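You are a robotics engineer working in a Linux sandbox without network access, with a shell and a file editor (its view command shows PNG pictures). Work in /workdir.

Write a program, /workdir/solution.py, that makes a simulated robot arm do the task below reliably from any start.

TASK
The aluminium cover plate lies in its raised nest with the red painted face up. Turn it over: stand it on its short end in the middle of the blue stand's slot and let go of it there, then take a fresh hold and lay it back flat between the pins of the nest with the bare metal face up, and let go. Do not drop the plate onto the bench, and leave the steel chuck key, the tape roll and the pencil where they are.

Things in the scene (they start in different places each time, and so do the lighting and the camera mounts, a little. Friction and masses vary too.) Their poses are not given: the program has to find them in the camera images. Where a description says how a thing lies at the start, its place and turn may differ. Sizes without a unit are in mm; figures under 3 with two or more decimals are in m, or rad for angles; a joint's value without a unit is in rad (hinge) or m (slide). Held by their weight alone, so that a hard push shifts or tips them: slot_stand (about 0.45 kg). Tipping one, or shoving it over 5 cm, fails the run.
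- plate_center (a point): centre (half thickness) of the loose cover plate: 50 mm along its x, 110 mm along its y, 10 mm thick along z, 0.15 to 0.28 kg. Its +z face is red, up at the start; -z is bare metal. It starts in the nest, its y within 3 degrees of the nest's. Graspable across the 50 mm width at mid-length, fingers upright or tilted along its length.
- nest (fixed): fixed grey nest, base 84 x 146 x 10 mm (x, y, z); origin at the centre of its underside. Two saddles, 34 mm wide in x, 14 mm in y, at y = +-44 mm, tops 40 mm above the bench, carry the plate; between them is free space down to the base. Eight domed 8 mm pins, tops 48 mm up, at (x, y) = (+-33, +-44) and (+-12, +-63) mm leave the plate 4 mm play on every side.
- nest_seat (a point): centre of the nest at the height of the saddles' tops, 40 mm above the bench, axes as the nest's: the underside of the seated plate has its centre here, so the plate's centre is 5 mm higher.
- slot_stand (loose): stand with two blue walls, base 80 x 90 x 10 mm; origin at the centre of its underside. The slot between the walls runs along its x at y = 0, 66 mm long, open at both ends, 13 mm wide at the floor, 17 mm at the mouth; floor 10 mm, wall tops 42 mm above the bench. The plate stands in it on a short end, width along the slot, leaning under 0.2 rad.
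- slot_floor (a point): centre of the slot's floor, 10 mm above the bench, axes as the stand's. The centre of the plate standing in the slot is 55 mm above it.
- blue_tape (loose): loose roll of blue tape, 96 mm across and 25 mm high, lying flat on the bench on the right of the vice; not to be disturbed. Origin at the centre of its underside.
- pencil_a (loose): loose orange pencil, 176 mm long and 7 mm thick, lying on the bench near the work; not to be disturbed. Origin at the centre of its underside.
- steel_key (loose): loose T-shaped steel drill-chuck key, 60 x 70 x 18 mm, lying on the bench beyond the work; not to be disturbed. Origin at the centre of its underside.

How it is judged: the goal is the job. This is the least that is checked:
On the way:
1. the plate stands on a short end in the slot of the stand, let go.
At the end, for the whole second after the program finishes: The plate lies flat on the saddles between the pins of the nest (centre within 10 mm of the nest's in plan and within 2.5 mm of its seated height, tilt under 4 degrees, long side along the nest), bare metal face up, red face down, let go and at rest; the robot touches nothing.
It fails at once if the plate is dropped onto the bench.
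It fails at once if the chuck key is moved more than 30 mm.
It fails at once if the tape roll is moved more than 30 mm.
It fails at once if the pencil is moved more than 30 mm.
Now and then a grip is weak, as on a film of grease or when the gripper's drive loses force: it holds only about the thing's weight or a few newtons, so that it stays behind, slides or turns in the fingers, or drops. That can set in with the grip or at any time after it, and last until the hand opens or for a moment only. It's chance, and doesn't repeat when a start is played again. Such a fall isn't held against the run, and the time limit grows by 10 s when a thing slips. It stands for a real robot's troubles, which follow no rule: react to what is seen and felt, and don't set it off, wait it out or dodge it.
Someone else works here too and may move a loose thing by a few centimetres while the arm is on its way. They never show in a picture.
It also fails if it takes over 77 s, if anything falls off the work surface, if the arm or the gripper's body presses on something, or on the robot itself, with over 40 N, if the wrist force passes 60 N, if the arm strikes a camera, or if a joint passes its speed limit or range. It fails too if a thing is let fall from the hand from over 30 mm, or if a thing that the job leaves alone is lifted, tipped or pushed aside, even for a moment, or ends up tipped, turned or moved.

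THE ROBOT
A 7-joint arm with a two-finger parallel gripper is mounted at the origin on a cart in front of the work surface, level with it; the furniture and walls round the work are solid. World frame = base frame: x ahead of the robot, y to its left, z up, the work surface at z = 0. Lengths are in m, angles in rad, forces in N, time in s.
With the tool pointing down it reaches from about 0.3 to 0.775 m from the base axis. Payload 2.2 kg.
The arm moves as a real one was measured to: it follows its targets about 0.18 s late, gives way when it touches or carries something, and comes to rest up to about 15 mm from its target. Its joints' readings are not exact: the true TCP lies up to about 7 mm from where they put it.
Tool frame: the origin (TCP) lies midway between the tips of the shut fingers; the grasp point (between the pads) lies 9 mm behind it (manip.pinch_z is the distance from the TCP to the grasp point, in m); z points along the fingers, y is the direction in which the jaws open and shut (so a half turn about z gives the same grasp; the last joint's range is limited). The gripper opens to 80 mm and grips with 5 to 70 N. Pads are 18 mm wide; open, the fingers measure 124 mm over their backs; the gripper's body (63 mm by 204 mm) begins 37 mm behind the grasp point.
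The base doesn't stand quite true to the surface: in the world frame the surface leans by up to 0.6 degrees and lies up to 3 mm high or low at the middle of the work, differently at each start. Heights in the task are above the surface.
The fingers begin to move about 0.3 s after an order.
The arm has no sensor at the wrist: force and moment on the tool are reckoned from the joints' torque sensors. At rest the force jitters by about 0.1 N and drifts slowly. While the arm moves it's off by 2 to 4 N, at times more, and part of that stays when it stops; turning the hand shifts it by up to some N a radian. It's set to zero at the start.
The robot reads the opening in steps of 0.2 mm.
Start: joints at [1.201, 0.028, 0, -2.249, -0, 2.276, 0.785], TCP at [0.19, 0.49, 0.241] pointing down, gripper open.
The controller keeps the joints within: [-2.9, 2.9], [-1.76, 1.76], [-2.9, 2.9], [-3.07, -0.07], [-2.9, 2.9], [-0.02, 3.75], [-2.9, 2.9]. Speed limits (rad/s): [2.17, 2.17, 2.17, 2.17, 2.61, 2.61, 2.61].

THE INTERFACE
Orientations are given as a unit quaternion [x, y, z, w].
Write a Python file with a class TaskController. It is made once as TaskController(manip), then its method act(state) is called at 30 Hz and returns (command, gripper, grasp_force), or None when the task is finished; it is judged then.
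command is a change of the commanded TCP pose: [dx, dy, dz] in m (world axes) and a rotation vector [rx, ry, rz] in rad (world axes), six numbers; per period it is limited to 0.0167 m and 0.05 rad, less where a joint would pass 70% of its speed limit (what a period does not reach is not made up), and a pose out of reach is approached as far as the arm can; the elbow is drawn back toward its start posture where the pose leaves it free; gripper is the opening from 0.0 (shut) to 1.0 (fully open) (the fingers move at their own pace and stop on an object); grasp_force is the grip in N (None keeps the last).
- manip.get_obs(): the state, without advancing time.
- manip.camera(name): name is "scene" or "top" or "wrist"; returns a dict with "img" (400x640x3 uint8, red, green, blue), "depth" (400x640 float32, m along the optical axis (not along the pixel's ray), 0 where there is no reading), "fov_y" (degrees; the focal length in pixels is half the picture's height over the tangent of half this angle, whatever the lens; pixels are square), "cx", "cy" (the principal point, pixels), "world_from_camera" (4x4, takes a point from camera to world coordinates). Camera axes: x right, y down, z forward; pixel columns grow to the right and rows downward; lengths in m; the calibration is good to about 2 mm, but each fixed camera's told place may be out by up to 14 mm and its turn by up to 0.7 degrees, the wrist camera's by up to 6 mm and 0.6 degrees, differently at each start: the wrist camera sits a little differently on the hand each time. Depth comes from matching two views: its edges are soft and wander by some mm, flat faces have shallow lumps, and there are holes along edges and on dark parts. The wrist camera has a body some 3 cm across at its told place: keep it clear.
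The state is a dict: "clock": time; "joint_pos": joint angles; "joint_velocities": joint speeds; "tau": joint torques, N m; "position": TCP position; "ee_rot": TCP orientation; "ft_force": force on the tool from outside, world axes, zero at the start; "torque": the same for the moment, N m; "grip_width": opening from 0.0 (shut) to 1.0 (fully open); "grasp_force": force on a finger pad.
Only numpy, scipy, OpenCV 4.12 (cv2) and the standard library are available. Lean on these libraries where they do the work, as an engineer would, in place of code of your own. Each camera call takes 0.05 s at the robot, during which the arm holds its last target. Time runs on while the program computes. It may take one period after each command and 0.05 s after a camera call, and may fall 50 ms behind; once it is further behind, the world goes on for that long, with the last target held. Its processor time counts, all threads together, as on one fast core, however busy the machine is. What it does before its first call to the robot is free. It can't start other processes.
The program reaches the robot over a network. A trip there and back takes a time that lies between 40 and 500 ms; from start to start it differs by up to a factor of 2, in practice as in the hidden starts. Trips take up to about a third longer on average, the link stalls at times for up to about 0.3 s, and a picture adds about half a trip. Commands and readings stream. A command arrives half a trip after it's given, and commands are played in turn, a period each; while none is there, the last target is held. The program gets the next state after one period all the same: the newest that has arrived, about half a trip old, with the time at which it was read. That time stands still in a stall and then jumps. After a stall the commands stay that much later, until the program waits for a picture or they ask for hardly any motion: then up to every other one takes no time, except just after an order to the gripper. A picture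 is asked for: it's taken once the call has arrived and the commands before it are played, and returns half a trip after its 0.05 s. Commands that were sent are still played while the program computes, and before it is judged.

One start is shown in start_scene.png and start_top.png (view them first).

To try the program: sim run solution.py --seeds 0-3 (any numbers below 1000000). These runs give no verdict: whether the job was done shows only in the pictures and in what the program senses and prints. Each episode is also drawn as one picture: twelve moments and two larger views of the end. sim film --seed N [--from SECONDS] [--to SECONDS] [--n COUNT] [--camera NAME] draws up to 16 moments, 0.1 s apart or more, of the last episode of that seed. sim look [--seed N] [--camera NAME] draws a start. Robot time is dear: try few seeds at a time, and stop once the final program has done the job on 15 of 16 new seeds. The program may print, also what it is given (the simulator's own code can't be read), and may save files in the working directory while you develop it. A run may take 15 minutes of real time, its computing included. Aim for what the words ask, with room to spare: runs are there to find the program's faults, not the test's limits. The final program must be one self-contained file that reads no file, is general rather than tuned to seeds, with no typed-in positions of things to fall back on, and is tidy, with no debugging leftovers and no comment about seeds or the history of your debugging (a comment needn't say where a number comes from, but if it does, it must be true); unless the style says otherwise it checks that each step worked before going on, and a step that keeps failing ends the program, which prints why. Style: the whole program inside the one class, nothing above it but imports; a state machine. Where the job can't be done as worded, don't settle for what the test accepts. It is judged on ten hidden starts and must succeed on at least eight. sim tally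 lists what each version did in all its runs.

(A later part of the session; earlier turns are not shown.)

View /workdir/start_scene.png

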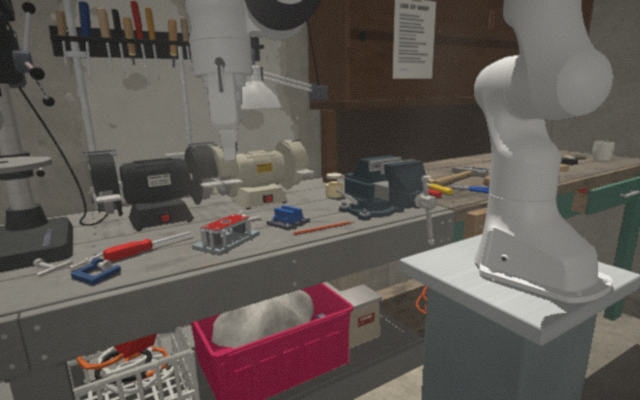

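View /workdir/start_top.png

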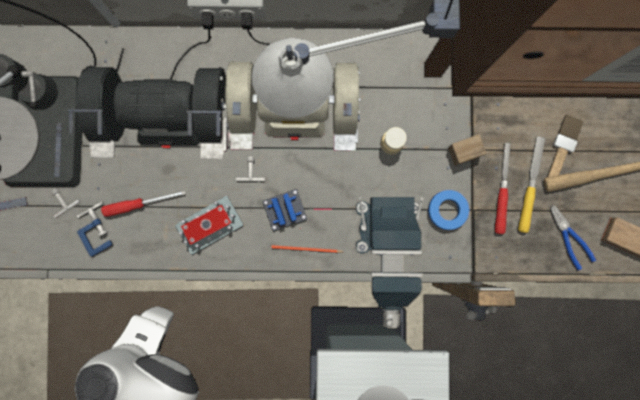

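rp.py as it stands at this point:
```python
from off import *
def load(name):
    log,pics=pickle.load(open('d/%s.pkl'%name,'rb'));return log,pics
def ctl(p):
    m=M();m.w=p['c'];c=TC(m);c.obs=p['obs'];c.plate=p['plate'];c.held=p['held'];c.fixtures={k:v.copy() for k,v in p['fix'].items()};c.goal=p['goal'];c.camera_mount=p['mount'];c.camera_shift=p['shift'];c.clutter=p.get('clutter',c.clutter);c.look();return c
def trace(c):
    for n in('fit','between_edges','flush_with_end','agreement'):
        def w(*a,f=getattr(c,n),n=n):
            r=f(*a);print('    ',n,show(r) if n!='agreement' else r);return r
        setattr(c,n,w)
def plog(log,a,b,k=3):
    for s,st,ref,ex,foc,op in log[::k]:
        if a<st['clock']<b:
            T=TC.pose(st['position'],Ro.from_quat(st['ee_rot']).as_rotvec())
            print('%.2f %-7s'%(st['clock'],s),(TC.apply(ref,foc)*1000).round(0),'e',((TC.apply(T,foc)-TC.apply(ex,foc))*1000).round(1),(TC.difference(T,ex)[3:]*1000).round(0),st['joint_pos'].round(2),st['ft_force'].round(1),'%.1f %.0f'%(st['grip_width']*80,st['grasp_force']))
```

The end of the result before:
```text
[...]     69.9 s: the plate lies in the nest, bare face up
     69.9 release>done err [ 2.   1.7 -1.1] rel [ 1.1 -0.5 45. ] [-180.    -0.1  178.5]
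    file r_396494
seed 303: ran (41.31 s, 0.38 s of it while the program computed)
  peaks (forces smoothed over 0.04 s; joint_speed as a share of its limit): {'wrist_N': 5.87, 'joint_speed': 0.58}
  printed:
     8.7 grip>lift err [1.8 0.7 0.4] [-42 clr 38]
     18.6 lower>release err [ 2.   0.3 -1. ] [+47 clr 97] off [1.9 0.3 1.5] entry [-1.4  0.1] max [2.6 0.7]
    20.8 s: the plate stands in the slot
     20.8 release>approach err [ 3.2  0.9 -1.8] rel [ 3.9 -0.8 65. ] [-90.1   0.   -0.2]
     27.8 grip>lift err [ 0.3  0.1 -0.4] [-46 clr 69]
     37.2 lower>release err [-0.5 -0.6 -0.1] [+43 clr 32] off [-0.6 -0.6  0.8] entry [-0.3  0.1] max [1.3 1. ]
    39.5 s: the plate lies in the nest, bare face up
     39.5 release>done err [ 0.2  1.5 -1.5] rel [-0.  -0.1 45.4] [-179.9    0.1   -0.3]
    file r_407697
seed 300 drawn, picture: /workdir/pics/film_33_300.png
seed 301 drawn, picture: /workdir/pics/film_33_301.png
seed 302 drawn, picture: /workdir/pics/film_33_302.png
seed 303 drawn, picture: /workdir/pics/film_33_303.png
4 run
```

```bash
cd /workdir && cat t1.py; python3 -c "
import pickle,numpy as np,itertools
for f in ['r_374829','r_401267','r_396494','r_407697']:
    log,p=pickle.load(open('d/%s.pkl'%f,'rb'))
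    t=[(k,next(g)[1]['clock']) for k,g in itertools.groupby(log,key=lambda l:l[0])]
    print(' '.join('%s %.1f'%(a[0][:5],b[1]-a[1]) for a,b in zip(t,t[1:])), len(log)/30)
"
```

View /workdir/pics/film_33_302.png

```text
from rp import *
m=M();c=TC(m)
for i in range(5):
    T=c.pose([0,0,0],np.random.randn(3)*.4)@c.overhead([.4,.3],.2,np.random.uniform(-3,1.5))
    print(abs(c.path(T,T,1)[0]-T).max(), np.linalg.det(c.grasp_pose(1,-1,1,.7,0,0)[:3,:3]))
log,pics=pickle.load(open(sorted(glob.glob('d/o1*.pkl'))[-1],'rb'));D={n:(c,st) for n,c,st in pics}
m.top=D['top'][0];m.w=D['start'][0];c.obs=D['start'][1];c.reset_servo();print(c.calibrate_camera(),c.find_from_top())
m.w=D['over'][0];t=time.process_time()
g=c.state_survey()
try:
    while 1: next(g)
except StopIteration as e: print(e.value,time.process_time()-t,len(c.clutter),[len(v) for v in c.outlines.values()],[show(v) for v in c.fixtures.values()],show(c.plate))
def desc(c,T,goal):
    sw,h=c.swing_and_heading(T);return '%s%+d%s(%d)'%(goal[0],round(np.degrees(np.linalg.norm(sw))*-np.sign(T[1,2])),"'" if h<-1.3 else '',1000*min(c.clearance(T,c.obstacles(goal)),c.spare_reach(T)))
out=np.load('d/out.npy');W=c.clutter;print(out[51]);off=c.fixtures['nest'][:3,3]-np.r_[out[51,:2],0];tilt=c.fixtures['nest']@np.linalg.inv(c.pose(np.r_[out[51,:2],0],[0,0,out[51,2]]))
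np.save('d/W.npy',W)
for i,r in enumerate(out):
    c.fixtures={'nest':tilt@c.pose(np.r_[r[:2],0],[0,0,r[2]]),'stand':tilt@c.pose(np.r_[r[4:6],0],[0,0,r[6]])}
    c.plate=c.fixtures['nest']@c.pose([0,0,.045]);c.has_stood=False;at='nest';txt='';t=time.process_time()
    for leg in range(4):
        g=c.choose_grasp()
        if g is None: txt+='NONE';break
        c.held=np.linalg.inv(g);c.choose_destination();txt+=desc(c,c.plate@g,at)+'>'+desc(c,c.placing_pose(0),c.goal)+' | '
        c.plate=c.fixtures[c.goal]@c.seat;at=c.goal
        if at=='stand': c.has_stood=True
        elif c.plate[2,2]<0 and c.has_stood: break
    print(100+i,txt,'%.2f'%(time.process_time()-t))
surve 3.0 appro 3.0 grip 3.5 lift 1.2 carry 3.5 align 3.2 lower 4.9 relea 2.2 appro 3.5 grip 3.0 lift 1.1 carry 4.5 align 2.2 lower 4.3 relea 2.3 appro 4.5 grip 4.1 lift 1.1 carry 3.2 align 2.1 lower 4.0 relea 2.5 59.36666666666667
surve 2.9 appro 3.0 grip 3.6 lift 1.2 carry 3.5 align 2.4 lower 3.4 relea 2.3 appro 3.4 grip 3.7 lift 1.1 carry 4.8 align 2.5 lower 3.4 relea 2.2 appro 4.7 grip 3.8 lift 1.1 carry 3.1 align 2.0 lower 3.9 relea 2.2 58.13333333333333
surve 3.0 appro 3.2 grip 3.6 lift 1.2 carry 3.3 align 2.6 lower 4.3 relea 2.3 appro 6.9 grip 3.9 lift 1.1 carry 4.7 align 2.3 lower 4.6 relea 2.6 appro 4.4 grip 3.8 lift 1.1 carry 3.1 align 2.0 lower 3.9 relea 2.2 62.56666666666667
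surve 2.9 appro 3.0 grip 2.8 lift 1.3 carry 3.0 align 2.5 lower 3.2 relea 2.2 appro 3.5 grip 3.5 lift 1.1 carry 2.7 align 2.0 lower 3.6 relea 2.3 35.96666666666667
```

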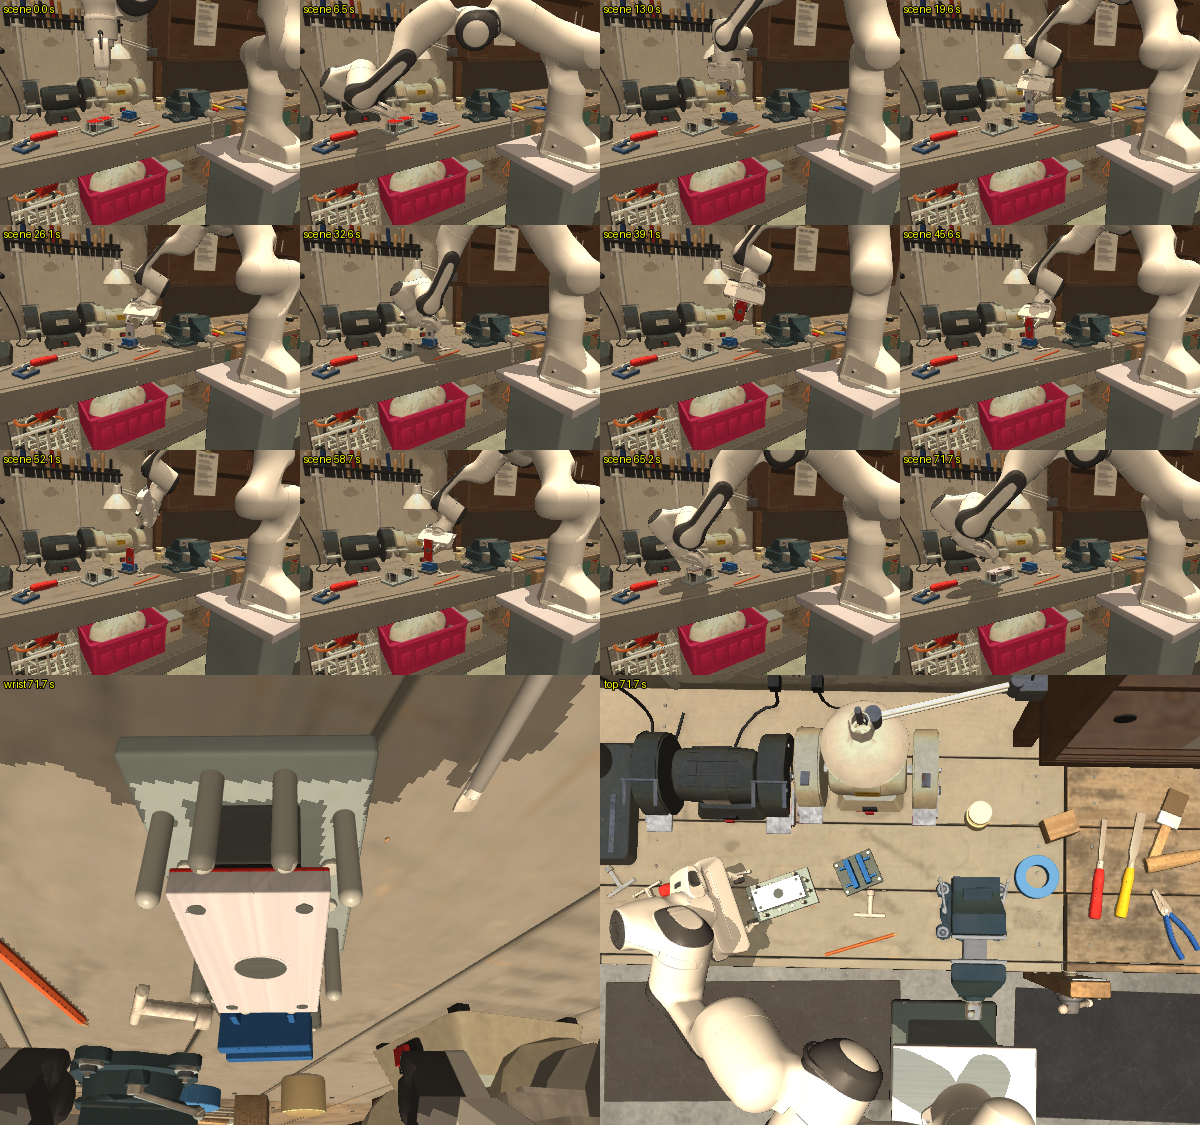

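```bash
cd /workdir && python3 t1.py | tail -60; cat > t9.py <<'E'
from rp import *
import sys
def desc(c,T,goal):
    sw,h=c.swing_and_heading(T);return '%s%+d%s(c%d r%d)'%(goal[0],round(np.degrees(np.linalg.norm(sw))*-np.sign(T[1,2])),"'" if h<-1.3 else '',1000*c.clearance(T,c.obstacles(goal)),1000*c.spare_reach(T))
for f in sys.argv[1:]:
    log,pics=load(f);p=[p for p in pics if p['state']=='approach'][0];c=ctl(p);c.plan_ahead();print(f,[show(v) for v in c.fixtures.values()],{k:round(v,2) for k,v in c.cost_to_go.items()})
    L=sorted(((cost,g,e) for cost,g,e in c.legs(c.plate,*c.around['nest'])),key=lambda o:o[0]+c.cost_to_go[o[2]])
    seen=set()
    for cost,g,e in L:
        k=(e,np.sign((c.plate@g)[1,2]))
        if k in seen: continue
        seen.add(k);print('  ',e,round(cost,2),desc(c,c.plate@g,'nest'),[desc(c,c.fixtures[go]@s@g,go) for _,r,go,s in c.placements(np.linalg.inv(g)) if r==e])
E
python3 t9.py r_374829 r_401267 r_396494
```

```text
100 n-37(24)>s+54(84) | s-50(42)>n+39(23) |  0.34
101 n-46(3)>s+44(17) | s-36(3)>n+54(47) |  0.28
102 n-42(65)>s+48(55) | s-51(31)>n+39(46) |  0.29
103 n-45(45)>s+44(20) | s-51(49)>n+40(96) |  0.29
104 n-46(21)>s+44(59) | s-42'(50)>n-46(21) |  0.26
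105 n-42(43)>s+48(71) | s-57(32)>n+33(18) |  0.34
106 n-46(41)>s+44(25) | s-51(37)>n+39(79) |  0.27
107 n-42(37)>s+49(97) | s-50(45)>n+39(34) |  0.30
108 n-42(45)>s+49(89) | s-50(33)>n+39(20) |  0.31
109 n-52(9)>s+38(40) | s-51(53)>n+39(50) |  0.26
110 n-42(59)>s+49(23) | s-51(30)>n+39(86) |  0.28
111 n-42(58)>s+49(77) | s-50(36)>n+39(45) |  0.29
112 n-42(60)>s+48(50) | s-51(57)>n+39(39) |  0.24
113 n-42(49)>s+48(37) | s-51(53)>n+39(27) |  0.32
114 n-52(19)>s+38(33) | s-36'(14)>n-52(19) |  0.29
115 n+40(38)>s-51(37) | s+48(44)>s-46'(18) | s-51(37)>n+40(38) |  0.41
116 n-41(68)>s+48(62) | s-36'(20)>n-51(52) |  0.32
117 n-42(25)>s+48(64) | s-46'(38)>n-42(25) |  0.28
118 n-52(14)>s+39(47) | s-50(46)>n+39(25) |  0.29
119 n-42(61)>s+48(37) | s-51(60)>n+39(35) |  0.26
120 n-42(27)>s+48(88) | s-51(52)>n+39(18) |  0.29
121 n-42(48)>s+48(58) | s-51(72)>n+39(33) |  0.28
122 n-42(50)>s+48(49) | s-51(30)>n+39(33) |  0.27
123 n-42(66)>s+48(28) | s-51(61)>n+39(50) |  0.23
124 n+40(60)>s-51(43) | s+44(45)>s-42'(21) | s-51(43)>n+40(60) |  0.40
125 n-42(36)>s+49(90) | s-45'(19)>n-42(36) |  0.27
126 n-41(20)>s+49(66) | s-41'(26)>n-45(20) |  0.29
127 n-41(50)>s+49(80) | s-50(49)>n+40(65) |  0.30
128 n-42(45)>s+49(22) | s-50(64)>n+39(51) |  0.26
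129 n-41(37)>s+48(48) | s-46(23)>n+45(76) |  0.29
130 n-31(11)>s+59(19) | s-51(66)>n+39(39) |  0.26
131 n-42(42)>s+48(90) | s-46'(29)>n-42(42) |  0.29
132 n-45(33)>s+45(22) | s-50(35)>n+40(84) |  0.31
133 n-42(26)>s+49(44) | s-18'(19)>s+22(38) | s+49(44)>n-42(26) |  0.47
134 n-31(11)>s+59(34) | s-51(43)>n+40(49) |  0.28
135 n-41(49)>s+48(81) | s-51(42)>n+40(21) |  0.33
136 n-42(66)>s+48(47) | s-51(21)>n+39(26) |  0.31
137 n-42(70)>s+48(61) | s-51(78)>n+39(70) |  0.33
138 n-41(37)>s+48(60) | s-51(39)>n+40(27) |  0.29
139 n-42(29)>s+48(43) | s-51(57)>n+39(40) |  0.28
140 n-52(17)>s+38(64) | s-36'(77)>n-52(17) |  0.27
141 n-52(41)>s+38(14) | s-51(20)>n+39(71) |  0.26
142 n-41(52)>s+48(17) | s-51(55)>n+40(39) |  0.28
143 n-46(51)>s+44(25) | s-51(27)>n+39(48) |  0.32
144 n-42(30)>s+49(31) | s-50(37)>n+39(52) |  0.30
145 n-42(63)>s+49(92) | s-51(45)>n+39(33) |  0.27
146 n-31(6)>s+59(71) | s-57'(28)>n-31(6) |  0.28
147 n-52(48)>s+38(8) | s-51(14)>n+39(78) |  0.26
148 n-42(35)>s+48(30) | s-46(20)>n+45(73) |  0.27
149 n-41(52)>s+49(79) | s-50(47)>n+40(42) |  0.31
150 n-42(66)>s+48(23) | s-51(66)>n+39(53) |  0.29
151 n+40(26)>s-50(40) | s+39(64)>s-35'(25) | s-50(40)>n+40(26) |  0.50
152 n-46(28)>s+44(25) | s-51(30)>n+39(60) |  0.27
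153 n-41(43)>s+48(62) | s-51(56)>n+40(39) |  0.30
154 n-42(64)>s+49(80) | s-50(41)>n+39(34) |  0.29
155 n-42(51)>s+49(69) | s-50(60)>n+39(74) |  0.33
156 n-42(31)>s+49(54) | s-50(30)>n+39(38) |  0.20
157 n-42(57)>s+49(59) | s-51(58)>n+39(51) |  0.26
158 n+54(35)>s-35(1) | s+10(21)>s-6'(23) | s-35(1)>n+54(35) |  0.46
159 n-46(19)>s+45(18) | s-50(29)>n+39(43) |  0.27
r_374829 ['[547.7 398.5   4.3] rot [-0.1 -1.1 13.1]', '[485.2 200.6   2.6] rot [-0.5 -1.3 23.9]'] {('nest', 1): np.float64(4.35), ('stand', -1): np.float64(2.63), ('stand', 1): np.float64(1.41), ('nest', -1): np.float64(3.13)}
   ('stand', -1) 1.71 n+47(c21 r35) ['s-43(c40 r255)']
   ('nest', 1) 1.41 n+47(c21 r35) ['n+47(c21 r35)', "n-47'(c-21 r159)"]
   ('nest', 1) 10.66 n-1(c0 r118) ['n-1(c0 r118)']
   ('stand', 1) 26.93 n-47(c-19 r160) ['s+44(c73 r262)']
   ('stand', -1) 27.63 n-47(c-19 r160) ["s-43'(c10 r257)"]
r_401267 ['[485.7 399.    0.4] rot [-0.8  0.  30.8]', '[470.4 225.3   2.7] rot [-0.9 -0.4  6.4]'] {('nest', 1): np.float64(3.46), ('stand', -1): np.float64(2.16), ('stand', 1): np.float64(1.0), ('nest', -1): np.float64(2.3)}
   ('stand', -1) 1.3 n+44(c72 r122) ['s-46(c42 r301)']
   ('nest', 1) 1.0 n+44(c72 r122) ['n+44(c72 r122)', "n-42'(c-3 r168)"]
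   ('stand', -1) 2.63 n-31(c9 r174) ["s-57'(c9 r294)"]
   ('stand', 1) 3.82 n-46(c2 r165) ['s+44(c21 r210)']
   ('nest', 1) 2.18 n-31'(c7 r174) ["n-31'(c7 r174)", 'n+33(c70 r139)']
r_396494 ['[497.3 408.3   2.6] rot [-0.7 -1.7 18.8]', '[578.7 226.8   5.6] rot [-0.9 -1.4 23.5]'] {('nest', 1): np.float64(7.8), ('stand', -1): np.float64(4.4), ('stand', 1): np.float64(3.09), ('nest', -1): np.float64(6.48)}
   ('stand', -1) 3.39 n+54(c34 r58) ['s-36(c4 r170)']
   ('stand', 1) 5.07 n-52(c1 r185) ['s+38(c9 r177)']
   ('nest', 1) 1.02 n+39(c53 r95) ['n+39(c53 r95)', "n-37'(c0 r188)"]
   ('nest', 1) 3.36 n-31'(c3 r188) ["n-31'(c3 r188)", 'n+33(c48 r107)']
   ('stand', -1) 6.88 n-52'(c1 r185) ['s-36(c4 r170)']
```

```bash
cd /workdir && python3 -c "
from rp import *
np.set_printoptions(suppress=True,linewidth=200)
log,p=load('r_396494')
for s,st,ref,ex,foc,op in log[::4]:
    if st['clock']<35:
        T=TC.pose(st['position'],Ro.from_quat(st['ee_rot']).as_rotvec())
        print('%.2f %-7s'%(st['clock'],s),(TC.apply(ref,foc)*1000).round(0),'e',((TC.apply(T,foc)-TC.apply(ref,foc))*1000).round(1),round(TC.angle_between(T,ref),3),'%.0f %.1f %.0f'%(op,st['grip_width']*80,st['grasp_force']),round(st['ft_force'][2],1))
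"
```

```text
0.00 survey  [190. 490. 242.] e [-0.1  0.  -0. ] 0.0 1 80.0 0 0.0
0.62 survey  [195. 487. 244.] e [-4.8  2.5 -2.2] 0.028 1 80.0 0 -0.0
0.76 survey  [213. 478. 253.] e [-23.5  12.3 -11. ] 0.135 1 80.0 0 0.0
0.89 survey  [239. 464. 265.] e [-49.3  25.8 -23.2] 0.285 1 80.0 0 0.6
0.90 survey  [266. 450. 278.] e [-75.6  39.6 -35.6] 0.437 1 80.0 0 0.2
1.15 survey  [292. 436. 290.] e [-78.6  43.2 -42.8] 0.469 1 80.0 0 -1.0
1.28 survey  [319. 422. 302.] e [-91.6  50.4 -49.7] 0.586 1 80.0 0 -0.6
1.43 survey  [345. 409. 315.] e [-110.8   59.9  -57.7] 0.663 1 80.0 0 -1.6
1.55 survey  [372. 395. 327.] e [-118.9   64.6  -61.4] 0.7 1 80.0 0 0.0
1.68 survey  [398. 381. 340.] e [-118.8   64.9  -61.5] 0.724 1 80.0 0 0.7
1.82 survey  [424. 367. 352.] e [-115.2   62.1  -59. ] 0.721 1 80.0 0 0.7
1.95 survey  [451. 353. 364.] e [-115.6   61.3  -57.9] 0.722 1 80.0 0 -0.4
2.07 survey  [477. 340. 377.] e [-120.5   62.4  -58.4] 0.741 1 80.0 0 -0.0
2.21 survey  [503. 326. 389.] e [-121.2   59.5  -54.9] 0.728 1 80.0 0 -0.9
2.33 survey  [522. 316. 398.] e [-117.4   54.5  -49.6] 0.692 1 80.0 0 0.7
2.48 survey  [527. 314. 400.] e [-95.5  40.8 -37.5] 0.555 1 80.0 0 -1.8
2.60 survey  [527. 314. 400.] e [-71.5  27.  -26.2] 0.411 1 80.0 0 -2.2
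2.73 survey  [527. 314. 400.] e [-45.7  12.5 -14.5] 0.258 1 80.0 0 -0.8
2.88 survey  [527. 314. 400.] e [-21.5  -0.6  -4.1] 0.127 1 80.0 0 0.6
2.99 survey  [527. 314. 400.] e [-9.4 -6.  -0.3] 0.069 1 80.0 0 0.6
3.83 approach [526. 315. 398.] e [-2.3  0.9  0. ] 0.015 1 80.0 0 0.7
3.98 approach [524. 322. 386.] e [ 0.1 -6.  11.9] 0.069 1 80.0 0 0.7
4.12 approach [520. 333. 366.] e [  3.8 -17.3  31.9] 0.197 1 80.0 0 0.1
4.22 approach [516. 345. 344.] e [  7.3 -28.1  51.9] 0.326 1 80.0 0 1.6
4.38 approach [512. 357. 321.] e [  8.9 -34.   63.1] 0.385 1 80.0 0 2.3
4.52 approach [508. 370. 297.] e [  9.3 -35.7  69.1] 0.419 1 80.0 0 0.4
4.63 approach [504. 382. 270.] e [  9.9 -36.8  76.8] 0.453 1 80.0 0 2.0
4.78 approach [500. 394. 242.] e [  8.5 -35.3  79.1] 0.448 1 80.0 0 -0.2
4.92 approach [496. 406. 212.] e [  6.3 -35.9  84.1] 0.454 1 80.0 0 -1.4
5.05 approach [492. 418. 179.] e [  4.4 -36.7  89.4] 0.458 1 80.0 0 0.6
5.19 approach [488. 430. 146.] e [  4.3 -36.3  92.5] 0.454 1 80.0 0 0.3
5.32 approach [484. 442. 111.] e [  5.  -37.9  98.2] 0.465 1 80.0 0 0.4
5.45 approach [480. 452.  83.] e [  4.5 -37.2  95.2] 0.442 1 80.0 0 0.3
5.58 approach [479. 455.  72.] e [  2.  -30.1  72.8] 0.349 1 80.0 0 -0.0
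5.72 approach [479. 456.  72.] e [ -1.2 -19.8  40.6] 0.219 1 80.0 0 1.0
5.86 approach [479. 456.  72.] e [ -3.1 -10.1  10.4] 0.108 1 80.0 0 -2.7
5.97 approach [479. 456.  72.] e [-2.9 -4.7 -4.1] 0.058 1 80.0 0 -0.1
6.12 approach [479. 456.  72.] e [ 0.2 -1.1 -6.3] 0.033 1 80.0 0 -0.1
6.21 approach [479. 456.  72.] e [ 2.7  0.4 -2.6] 0.026 1 80.0 0 0.9
6.69 grip    [479. 455.  71.] e [5.6 3.2 5.5] 0.018 1 80.0 0 0.0
6.83 grip    [480. 451.  68.] e [4.9 7.  8.8] 0.019 1 80.0 0 0.1
6.96 grip    [481. 445.  63.] e [ 3.6 13.6 14.1] 0.019 1 80.0 0 0.3
7.10 grip    [482. 438.  57.] e [ 2.1 19.9 18.4] 0.02 1 80.0 0 1.0
7.22 grip    [483. 431.  51.] e [ 0.6 24.1 21. ] 0.022 1 80.0 0 0.3
7.36 grip    [484. 426.  47.] e [ 0.2 24.3 18.3] 0.024 1 80.0 0 2.5
7.47 grip    [484. 424.  45.] e [ 0.7 21.1 13. ] 0.024 1 80.0 0 -1.0
7.61 grip    [484. 424.  45.] e [ 2.2 14.5  4.6] 0.019 1 80.0 0 0.5
7.74 grip    [484. 424.  45.] e [ 3.3  9.1 -1.5] 0.014 1 80.0 0 2.2
7.88 grip    [484. 424.  45.] e [ 3.2  5.8 -3.7] 0.012 1 80.0 0 0.6
8.03 grip    [484. 424.  45.] e [ 2.2  4.9 -2.2] 0.01 1 80.0 0 -1.8
8.14 grip    [484. 424.  45.] e [ 1.2  4.6 -0.4] 0.009 1 80.0 0 -1.6
8.26 grip    [484. 424.  45.] e [0.5 4.  1.1] 0.008 1 80.0 0 -1.7
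8.40 grip    [484. 424.  45.] e [-0.2  3.2  2.1] 0.007 1 80.0 0 -1.3
8.56 grip    [484. 424.  45.] e [-0.6  2.3  2.2] 0.006 1 80.0 0 -1.2
8.69 grip    [484. 424.  45.] e [-0.7  1.5  1.8] 0.005 1 80.0 0 -0.7
8.82 grip    [484. 424.  45.] e [-0.6  0.6  1. ] 0.005 1 80.0 0 -0.7
8.96 grip    [484. 424.  45.] e [-0.5  0.1  0.4] 0.004 0 80.0 0 -0.9
9.07 grip    [484. 424.  45.] e [-0.4 -0.1  0.1] 0.003 0 80.0 0 -0.4
9.22 grip    [484. 424.  45.] e [-0.3 -0.2  0.1] 0.003 0 80.0 0 -0.8
9.33 grip    [484. 424.  45.] e [-0.3 -0.1  0.1] 0.002 0 80.0 0 -0.9
9.49 grip    [484. 424.  45.] e [-0.3 -0.1  0.2] 0.002 0 70.8 0 -1.1
9.62 grip    [484. 424.  45.] e [-0.2 -0.   0.2] 0.001 0 57.7 0 -1.3
9.76 grip    [484. 424.  45.] e [-0.1  0.   0.2] 0.001 0 49.2 60 -2.1
9.88 lift    [484. 424.  45.] e [-0.1  0.  -0. ] 0.001 0 49.2 60 -2.0
10.01 lift    [484. 424.  50.] e [-0.1  0.  -4.6] 0.001 0 49.2 60 -2.1
10.15 lift    [484. 424.  63.] e [ -0.1   0.  -17.6] 0.001 0 49.2 60 -2.1
10.29 lift    [484. 424.  78.] e [ -0.1   0.  -33.3] 0.001 0 49.2 60 -3.4
10.43 lift    [484. 424.  94.] e [ -0.1   0.  -47.7] 0.002 0 49.2 60 -5.1
10.51 lift    [484. 424. 109.] e [  0.5   0.4 -58.9] 0.005 0 49.2 60 -5.8
10.70 lift    [484. 424. 118.] e [  2.7   3.1 -48.7] 0.023 0 49.2 60 -4.7
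10.78 lift    [484. 424. 120.] e [  3.    3.7 -40.4] 0.03 0 49.2 60 -5.8
10.96 lift    [484. 424. 120.] e [  2.5   4.4 -17.5] 0.041 0 49.2 60 -3.4
11.40 carry   [506. 363. 124.] e [-1.9  0.1 -6.7] 0.035 0 49.2 60 -4.1
11.53 carry   [506. 357. 125.] e [-2.1  4.7 -8.2] 0.043 0 49.2 60 -2.1
11.67 carry   [505. 342. 127.] e [ -1.2  19.6 -10.4] 0.125 0 49.2 60 -2.0
11.81 carry   [504. 325. 130.] e [ -0.3  36.5 -12.2] 0.235 0 49.2 60 -2.5
11.93 carry   [503. 308. 131.] e [  2.2  50.4 -12.5] 0.326 0 49.2 60 -4.1
12.03 carry   [503. 292. 133.] e [  6.5  60.8 -11. ] 0.4 0 49.2 60 -4.2
12.18 carry   [505. 277. 133.] e [14.7 56.5 -1.9] 0.416 0 49.2 60 -0.9
12.34 carry   [507. 262. 132.] e [16.1 49.2  5.2] 0.413 0 49.2 60 -1.9
12.47 carry   [510. 248. 130.] e [12.  45.   7.9] 0.416 0 49.2 60 -2.2
12.60 carry   [515. 234. 128.] e [ 5.5 41.8  9.4] 0.422 0 49.2 60 -1.8
12.73 carry   [522. 221. 124.] e [-2.6 37.9 10.3] 0.418 0 49.2 60 -2.2
12.88 carry   [529. 209. 120.] e [-11.1  33.9  10.7] 0.405 0 49.2 60 -2.1
13.02 carry   [537. 196. 116.] e [-19.1  30.6  10.9] 0.391 0 49.2 60 -1.7
13.14 carry   [547. 185. 112.] e [-26.1  29.6  11.5] 0.393 0 49.2 60 -1.2
13.28 carry   [556. 173. 108.] e [-29.1  27.6  11.2] 0.387 0 49.2 60 -2.1
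13.41 carry   [561. 167. 106.] e [-32.1  19.    9.2] 0.339 0 49.2 60 -1.4
13.54 carry   [562. 166. 105.] e [-31.6   5.6   6.8] 0.239 0 49.2 60 -1.7
13.68 carry   [562. 166. 105.] e [-25.9  -6.3   4.9] 0.137 0 49.2 60 -2.6
13.82 carry   [562. 166. 105.] e [-18.  -14.9   2. ] 0.07 0 49.2 60 -3.9
13.93 carry   [562. 166. 105.] e [-14.  -15.3  -0.2] 0.05 0 49.2 60 -1.6
14.04 carry   [562. 166. 105.] e [-11.8 -10.2  -1.1] 0.043 0 49.2 60 -0.7
14.20 carry   [562. 166. 105.] e [-10.4  -2.4  -0.4] 0.037 0 49.2 60 -1.5
14.32 align   [562. 166. 105.] e [-8.5  1.1  0.4] 0.035 0 49.2 60 -3.6
14.86 align   [561. 169. 105.] e [-0.1 -0.3  0.5] 0.026 0 49.2 60 -1.6
14.99 align   [557. 182. 105.] e [  4.5 -12.8   0.5] 0.026 0 49.2 60 -1.4
15.12 align   [550. 200. 105.] e [ 10.5 -29.8   0.6] 0.027 0 49.2 60 -1.3
15.27 align   [544. 218. 105.] e [ 15.2 -42.6   0.7] 0.03 0 49.2 60 -2.2
15.38 align   [539. 233. 105.] e [ 16.6 -46.6   1.2] 0.033 0 49.2 60 -1.8
15.53 align   [537. 238. 105.] e [ 12.6 -30.9   2.5] 0.037 0 49.2 60 -2.7
15.65 align   [537. 238. 105.] e [  8.5 -13.2   3.3] 0.037 0 49.2 60 -1.9
15.78 align   [537. 238. 101.] e [4.9 1.5 7.4] 0.036 0 49.2 60 -2.0
15.90 align   [537. 238.  90.] e [ 3.6  7.2 18.1] 0.034 0 49.2 60 -1.0
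16.06 align   [537. 238.  77.] e [ 3.7  7.1 30. ] 0.03 0 49.2 60 -0.8
16.19 align   [537. 238.  64.] e [ 3.3  5.5 37.7] 0.023 0 49.2 60 -1.5
16.29 align   [537. 238.  57.] e [ 2.5  3.6 37.6] 0.014 0 49.2 60 -1.8
16.46 align   [537. 238.  56.] e [ 0.6  0.3 21.2] 0.007 0 49.2 60 -0.9
16.57 align   [537. 238.  56.] e [-0.4 -0.8 10.2] 0.017 0 49.2 60 -4.0
16.73 align   [537. 238.  56.] e [-1.6 -1.  -0.3] 0.025 0 49.2 60 -2.4
16.84 align   [537. 238.  56.] e [-1.7 -0.4 -1.8] 0.025 0 49.2 60 -1.3
17.30 lower   [537. 239.  52.] e [-0.4  0.3  2.9] 0.02 0 49.2 60 -1.2
17.43 lower   [538. 240.  49.] e [-0.4 -0.6  6.2] 0.02 0 49.2 60 -1.4
17.57 lower   [538. 240.  49.] e [-0.2 -0.3  6.3] 0.018 0 49.2 60 -0.7
17.69 lower   [538. 240.  49.] e [0.1 0.2 5.3] 0.016 0 49.2 60 -2.5
17.83 lower   [538. 240.  49.] e [-0.1  0.7  2.6] 0.015 0 49.2 60 -1.9
17.95 lower   [538. 240.  49.] e [-0.2  0.9  1.4] 0.014 0 49.2 60 -1.7
18.08 lower   [538. 240.  49.] e [0.1 1.1 1.4] 0.014 0 49.2 60 -1.4
18.23 lower   [538. 240.  49.] e [0.5 1.2 1.8] 0.014 0 49.2 60 -1.3
18.36 lower   [538. 240.  49.] e [0.8 1.  2.1] 0.013 0 49.2 60 -1.5
18.50 lower   [538. 240.  49.] e [0.9 0.9 2.1] 0.011 0 49.2 60 -1.8
18.63 lower   [538. 240.  49.] e [1.  0.7 1.8] 0.009 0 49.2 60 -2.9
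18.77 lower   [538. 240.  49.] e [0.8 0.5 1.3] 0.008 0 49.2 60 -1.9
18.88 lower   [538. 240.  49.] e [0.6 0.4 0.8] 0.006 0 49.2 60 -1.4
19.04 lower   [538. 240.  49.] e [0.4 0.3 0.5] 0.005 0 49.2 60 -3.0
19.17 lower   [538. 240.  47.] e [0.3 0.3 2. ] 0.004 0 49.2 60 -2.7
19.29 lower   [538. 240.  44.] e [0.1 0.3 5.5] 0.003 0 49.2 60 -2.3
19.44 lower   [538. 240.  40.] e [0.  0.3 9.2] 0.003 0 49.2 60 -2.2
19.57 lower   [538. 239.  36.] e [-0.1  0.2 11.9] 0.002 0 49.2 60 -2.2
19.70 lower   [538. 239.  32.] e [-0.4  0.  12.8] 0.002 0 49.2 60 -1.0
19.83 lower   [538. 239.  28.] e [-0.9 -0.2 12.5] 0.002 0 49.2 60 0.0
19.98 lower   [538. 239.  24.] e [-1.5 -0.4 11.7] 0.003 0 49.2 60 -2.9
20.07 lower   [538. 239.  20.] e [-1.8 -0.5 12.7] 0.004 0 49.2 60 -2.6
20.23 lower   [538. 239.  17.] e [-2.3 -0.8 11.6] 0.004 0 49.2 60 -2.3
20.33 lower   [538. 239.  13.] e [-2.6 -0.9 12.6] 0.004 0 49.2 60 -0.5
20.51 lower   [538. 239.   9.] e [-3.2 -1.2 11.4] 0.005 0 49.2 60 -1.6
20.63 lower   [538. 239.   5.] e [-3.7 -1.4 11.2] 0.005 0 49.2 60 -1.2
20.74 lower   [538. 239.   3.] e [-4.2 -1.3  9.8] 0.005 0 49.2 60 -2.1
20.91 lower   [538. 239.  13.] e [-4.  -1.2 -1.5] 0.005 0 49.2 60 1.8
21.02 lower   [538. 239.  13.] e [-4.  -1.2 -1.6] 0.004 0 49.2 60 4.0
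21.17 release [538. 239.  13.] e [-3.8 -1.2 -1.4] 0.003 1 49.2 60 0.1
21.29 release [538. 239.  13.] e [-3.9 -1.2 -1.3] 0.004 1 49.2 60 -0.2
21.44 release [538. 239.  13.] e [-3.6 -1.1 -0.9] 0.006 1 49.2 60 -1.5
21.49 release [538. 239.  13.] e [-3.4 -1.  -0.8] 0.007 1 49.2 60 -1.5
21.49 release [538. 239.  13.] e [-3.4 -1.  -0.8] 0.007 1 49.2 60 -1.5
21.79 release [538. 239.  13.] e [-0.2 -0.3  1. ] 0.01 1 60.9 0 0.8
21.92 release [535. 244.  77.] e [0.6 0.  1.5] 0.012 1 73.0 0 0.0
22.06 release [537. 240.  83.] e [-0.6  3.6 -3.8] 0.012 1 79.5 0 0.8
22.22 release [540. 233.  95.] e [ -3.4  11.2 -15.4] 0.014 1 80.0 0 0.2
22.34 release [544. 224. 108.] e [ -6.7  19.6 -28.3] 0.015 1 80.0 0 0.2
22.48 release [547. 217. 120.] e [-10.   27.1 -40.3] 0.014 1 80.0 0 -0.0
22.63 release [548. 213. 126.] e [-10.3  29.2 -45.5] 0.016 1 80.0 0 -0.7
22.74 release [549. 213. 126.] e [ -7.1  26.4 -43.7] 0.019 1 80.0 0 -0.3
22.91 release [549. 213. 126.] e [ -0.7  17.6 -32.3] 0.022 1 80.0 0 -2.1
23.02 release [549. 213. 126.] e [  3.2  10.7 -21.2] 0.026 1 80.0 0 -1.2
23.17 release [549. 213. 126.] e [ 6.4  3.4 -8.2] 0.031 1 80.0 0 1.1
23.30 release [549. 213. 126.] e [ 6.9  1.5 -3.6] 0.033 1 80.0 0 0.3
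24.12 approach [548. 213. 127.] e [ 4.7  2.  -3.8] 0.021 1 80.0 0 1.1
24.24 approach [545. 213. 138.] e [  8.2   1.7 -15. ] 0.018 1 80.0 0 1.2
24.38 approach [535. 214. 168.] e [ 17.7   1.1 -45.3] 0.03 1 80.0 0 1.1
24.52 approach [526. 215. 199.] e [ 27.1   0.6 -75.2] 0.058 1 80.0 0 -0.4
24.64 approach [519. 215. 219.] e [ 31.8   0.9 -87.1] 0.084 1 80.0 0 -1.6
24.77 approach [516. 216. 225.] e [ 29.5   0.6 -71. ] 0.104 1 80.0 0 -2.1
24.89 approach [518. 217. 217.] e [ 20.8  -0.6 -30. ] 0.117 1 80.0 0 0.7
25.02 approach [523. 218. 194.] e [ 6.7 -2.3 22.2] 0.125 1 80.0 0 0.8
25.18 approach [532. 218. 160.] e [-9.9 -3.5 69.5] 0.128 1 80.0 0 2.0
25.29 approach [540. 219. 128.] e [-21.6  -4.2  97.7] 0.135 1 80.0 0 1.3
25.41 approach [544. 219. 116.] e [-27.2  -4.3  96.2] 0.119 1 80.0 0 3.5
25.57 approach [544. 219. 115.] e [-27.1  -5.7  57.4] 0.086 1 80.0 0 2.7
25.70 approach [544. 219. 115.] e [-24.   -6.4  22.8] 0.066 1 80.0 0 -0.3
25.82 approach [544. 219. 115.] e [-20.1  -6.4  -0.8] 0.055 1 80.0 0 -2.6
25.96 approach [544. 219. 115.] e [-15.5  -6.   -8. ] 0.049 1 80.0 0 -3.4
26.12 approach [544. 219. 115.] e [-10.1  -4.1  -4.1] 0.039 1 80.0 0 -0.2
26.24 approach [544. 219. 115.] e [-7.1 -2.4 -1.2] 0.034 1 80.0 0 -0.2
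26.35 approach [544. 219. 115.] e [-4.8 -1.4  1. ] 0.03 1 80.0 0 -0.9
26.52 approach [544. 219. 115.] e [-2.4 -0.6  3.5] 0.026 1 80.0 0 -0.5
27.12 approach [542. 220. 120.] e [ 0.  -1.3 -2.5] 0.011 1 80.0 0 1.2
27.29 approach [537. 222. 139.] e [  5.6  -3.2 -21.6] 0.085 1 80.0 0 1.5
27.42 approach [529. 225. 165.] e [ 12.9  -5.9 -47.2] 0.196 1 80.0 0 0.8
27.52 approach [522. 228. 189.] e [ 20.7  -7.5 -69.9] 0.305 1 80.0 0 -0.7
27.70 approach [516. 231. 210.] e [ 32.6  -6.8 -74. ] 0.365 1 80.0 0 -3.1
27.83 approach [511. 234. 226.] e [ 36.6  -3.4 -64. ] 0.383 1 80.0 0 -0.5
27.93 approach [507. 237. 237.] e [ 35.9   0.  -52.8] 0.41 1 80.0 0 -0.9
28.08 approach [504. 240. 243.] e [ 28.2   3.8 -29.8] 0.389 1 80.0 0 -0.2
28.22 approach [503. 243. 242.] e [ 20.3   2.9 -12.6] 0.383 1 80.0 0 2.3
28.34 approach [503. 246. 236.] e [13.3  0.1  2.9] 0.385 1 80.0 0 0.1
28.50 approach [504. 249. 225.] e [ 5.7 -2.8 19. ] 0.359 1 80.0 0 2.4
28.61 approach [507. 252. 208.] e [ 0.4 -5.2 34.3] 0.376 1 80.0 0 2.1
28.76 approach [510. 255. 187.] e [-6.5 -7.5 50.5] 0.367 1 80.0 0 0.2
28.89 approach [514. 258. 163.] e [-11.3  -9.6  66.3] 0.37 1 80.0 0 2.3
29.01 approach [519. 261. 137.] e [-17.  -11.5  78. ] 0.386 1 80.0 0 1.3
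29.15 approach [522. 264. 117.] e [-22.7 -13.3  73.1] 0.353 1 80.0 0 3.1
29.29 approach [523. 264. 112.] e [-22.4 -12.6  51.8] 0.263 1 80.0 0 1.0
29.42 approach [523. 264. 112.] e [-19.2 -10.6  27.9] 0.17 1 80.0 0 -0.1
29.56 approach [523. 264. 112.] e [-15.1  -6.7   3.9] 0.092 1 80.0 0 -0.7
29.69 approach [523. 264. 112.] e [-11.3  -3.4  -7.2] 0.061 1 80.0 0 -1.3
29.82 approach [523. 264. 112.] e [-6.6 -2.3 -6.8] 0.048 1 80.0 0 -1.2
29.91 approach [523. 264. 112.] e [-3.4 -2.2 -4. ] 0.042 1 80.0 0 -0.6
29.91 approach [523. 264. 112.] e [-3.4 -2.2 -4. ] 0.042 1 80.0 0 -0.6
30.23 approach [523. 264. 112.] e [ 2.2 -1.9  1.9] 0.03 1 80.0 0 0.0
30.83 grip    [524. 264. 112.] e [ 2.4 -0.5  4.8] 0.022 1 80.0 0 0.6
30.96 grip    [526. 261. 108.] e [0.2 2.8 8.5] 0.016 1 80.0 0 0.4
31.10 grip    [529. 255. 101.] e [-3.3  7.4 14.9] 0.009 1 80.0 0 0.4
31.23 grip    [533. 250.  95.] e [-7.1 11.5 20.6] 0.015 1 80.0 0 -0.6
31.36 grip    [536. 245.  88.] e [-9.7 13.9 24.3] 0.029 1 80.0 0 -0.6
31.49 grip    [539. 240.  82.] e [-9.3 14.7 23.8] 0.033 1 80.0 0 0.3
31.60 grip    [540. 239.  80.] e [-6.9 12.6 19.6] 0.031 1 80.0 0 -0.2
31.77 grip    [540. 239.  80.] e [-1.4  7.   9.3] 0.021 1 80.0 0 0.0
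31.88 grip    [540. 239.  80.] e [1.3 4.  4.1] 0.017 1 80.0 0 0.2
32.02 grip    [540. 239.  80.] e [3.2 2.1 0.6] 0.014 1 80.0 0 -0.2
32.14 grip    [540. 239.  80.] e [3.8 2.4 0.5] 0.01 1 80.0 0 -0.6
32.30 grip    [540. 239.  80.] e [4.2 3.7 1.5] 0.008 1 80.0 0 -1.7
32.42 grip    [540. 239.  80.] e [4.3 4.  1.8] 0.009 1 80.0 0 -1.7
32.52 grip    [540. 239.  80.] e [4.2 3.7 1.6] 0.011 1 80.0 0 -1.9
32.69 grip    [540. 239.  80.] e [3.5 2.8 0.8] 0.012 1 80.0 0 -0.7
32.83 grip    [540. 239.  80.] e [2.7 2.  0. ] 0.012 1 80.0 0 0.7
32.94 grip    [540. 239.  80.] e [ 2.1  1.5 -0.6] 0.011 1 80.0 0 1.7
33.08 grip    [540. 239.  80.] e [ 1.6  0.9 -1.1] 0.01 0 80.0 0 1.6
33.23 grip    [540. 239.  80.] e [ 1.2  0.6 -1.3] 0.008 0 80.0 0 0.9
33.37 grip    [540. 239.  80.] e [ 1.   0.5 -1.4] 0.008 0 80.0 0 0.3
33.48 grip    [540. 239.  80.] e [ 0.8  0.4 -1.4] 0.007 0 80.0 0 0.4
33.62 grip    [540. 239.  80.] e [ 0.6  0.3 -1.3] 0.007 0 74.7 0 -0.1
33.77 grip    [540. 239.  80.] e [ 0.5  0.3 -1.2] 0.008 0 61.1 0 -0.0
33.88 grip    [540. 239.  80.] e [ 0.3  0.2 -1.2] 0.009 0 49.7 7 -0.0
34.02 grip    [540. 239.  80.] e [ 0.2  0.1 -1.2] 0.009 0 49.2 60 -0.7
34.16 lift    [540. 239.  80.] e [ 0.2  0.1 -1.4] 0.01 0 49.2 60 -0.9
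34.29 lift    [540. 239.  85.] e [ 0.2  0.1 -5.7] 0.011 0 49.2 60 -1.2
34.43 lift    [540. 239.  97.] e [  0.5   0.1 -18. ] 0.012 0 49.2 60 -1.0
34.44 lift    [540. 239. 112.] e [  0.8   0.2 -33. ] 0.012 0 49.2 60 -1.1
34.67 lift    [539. 238. 126.] e [  0.8   0.3 -47.3] 0.014 0 49.2 60 -2.1
34.83 lift    [539. 238. 135.] e [  1.4   1.2 -53.7] 0.017 0 49.2 60 -3.0
34.98 lift    [539. 238. 136.] e [  3.3   2.7 -44. ] 0.021 0 49.2 60 -5.8
```

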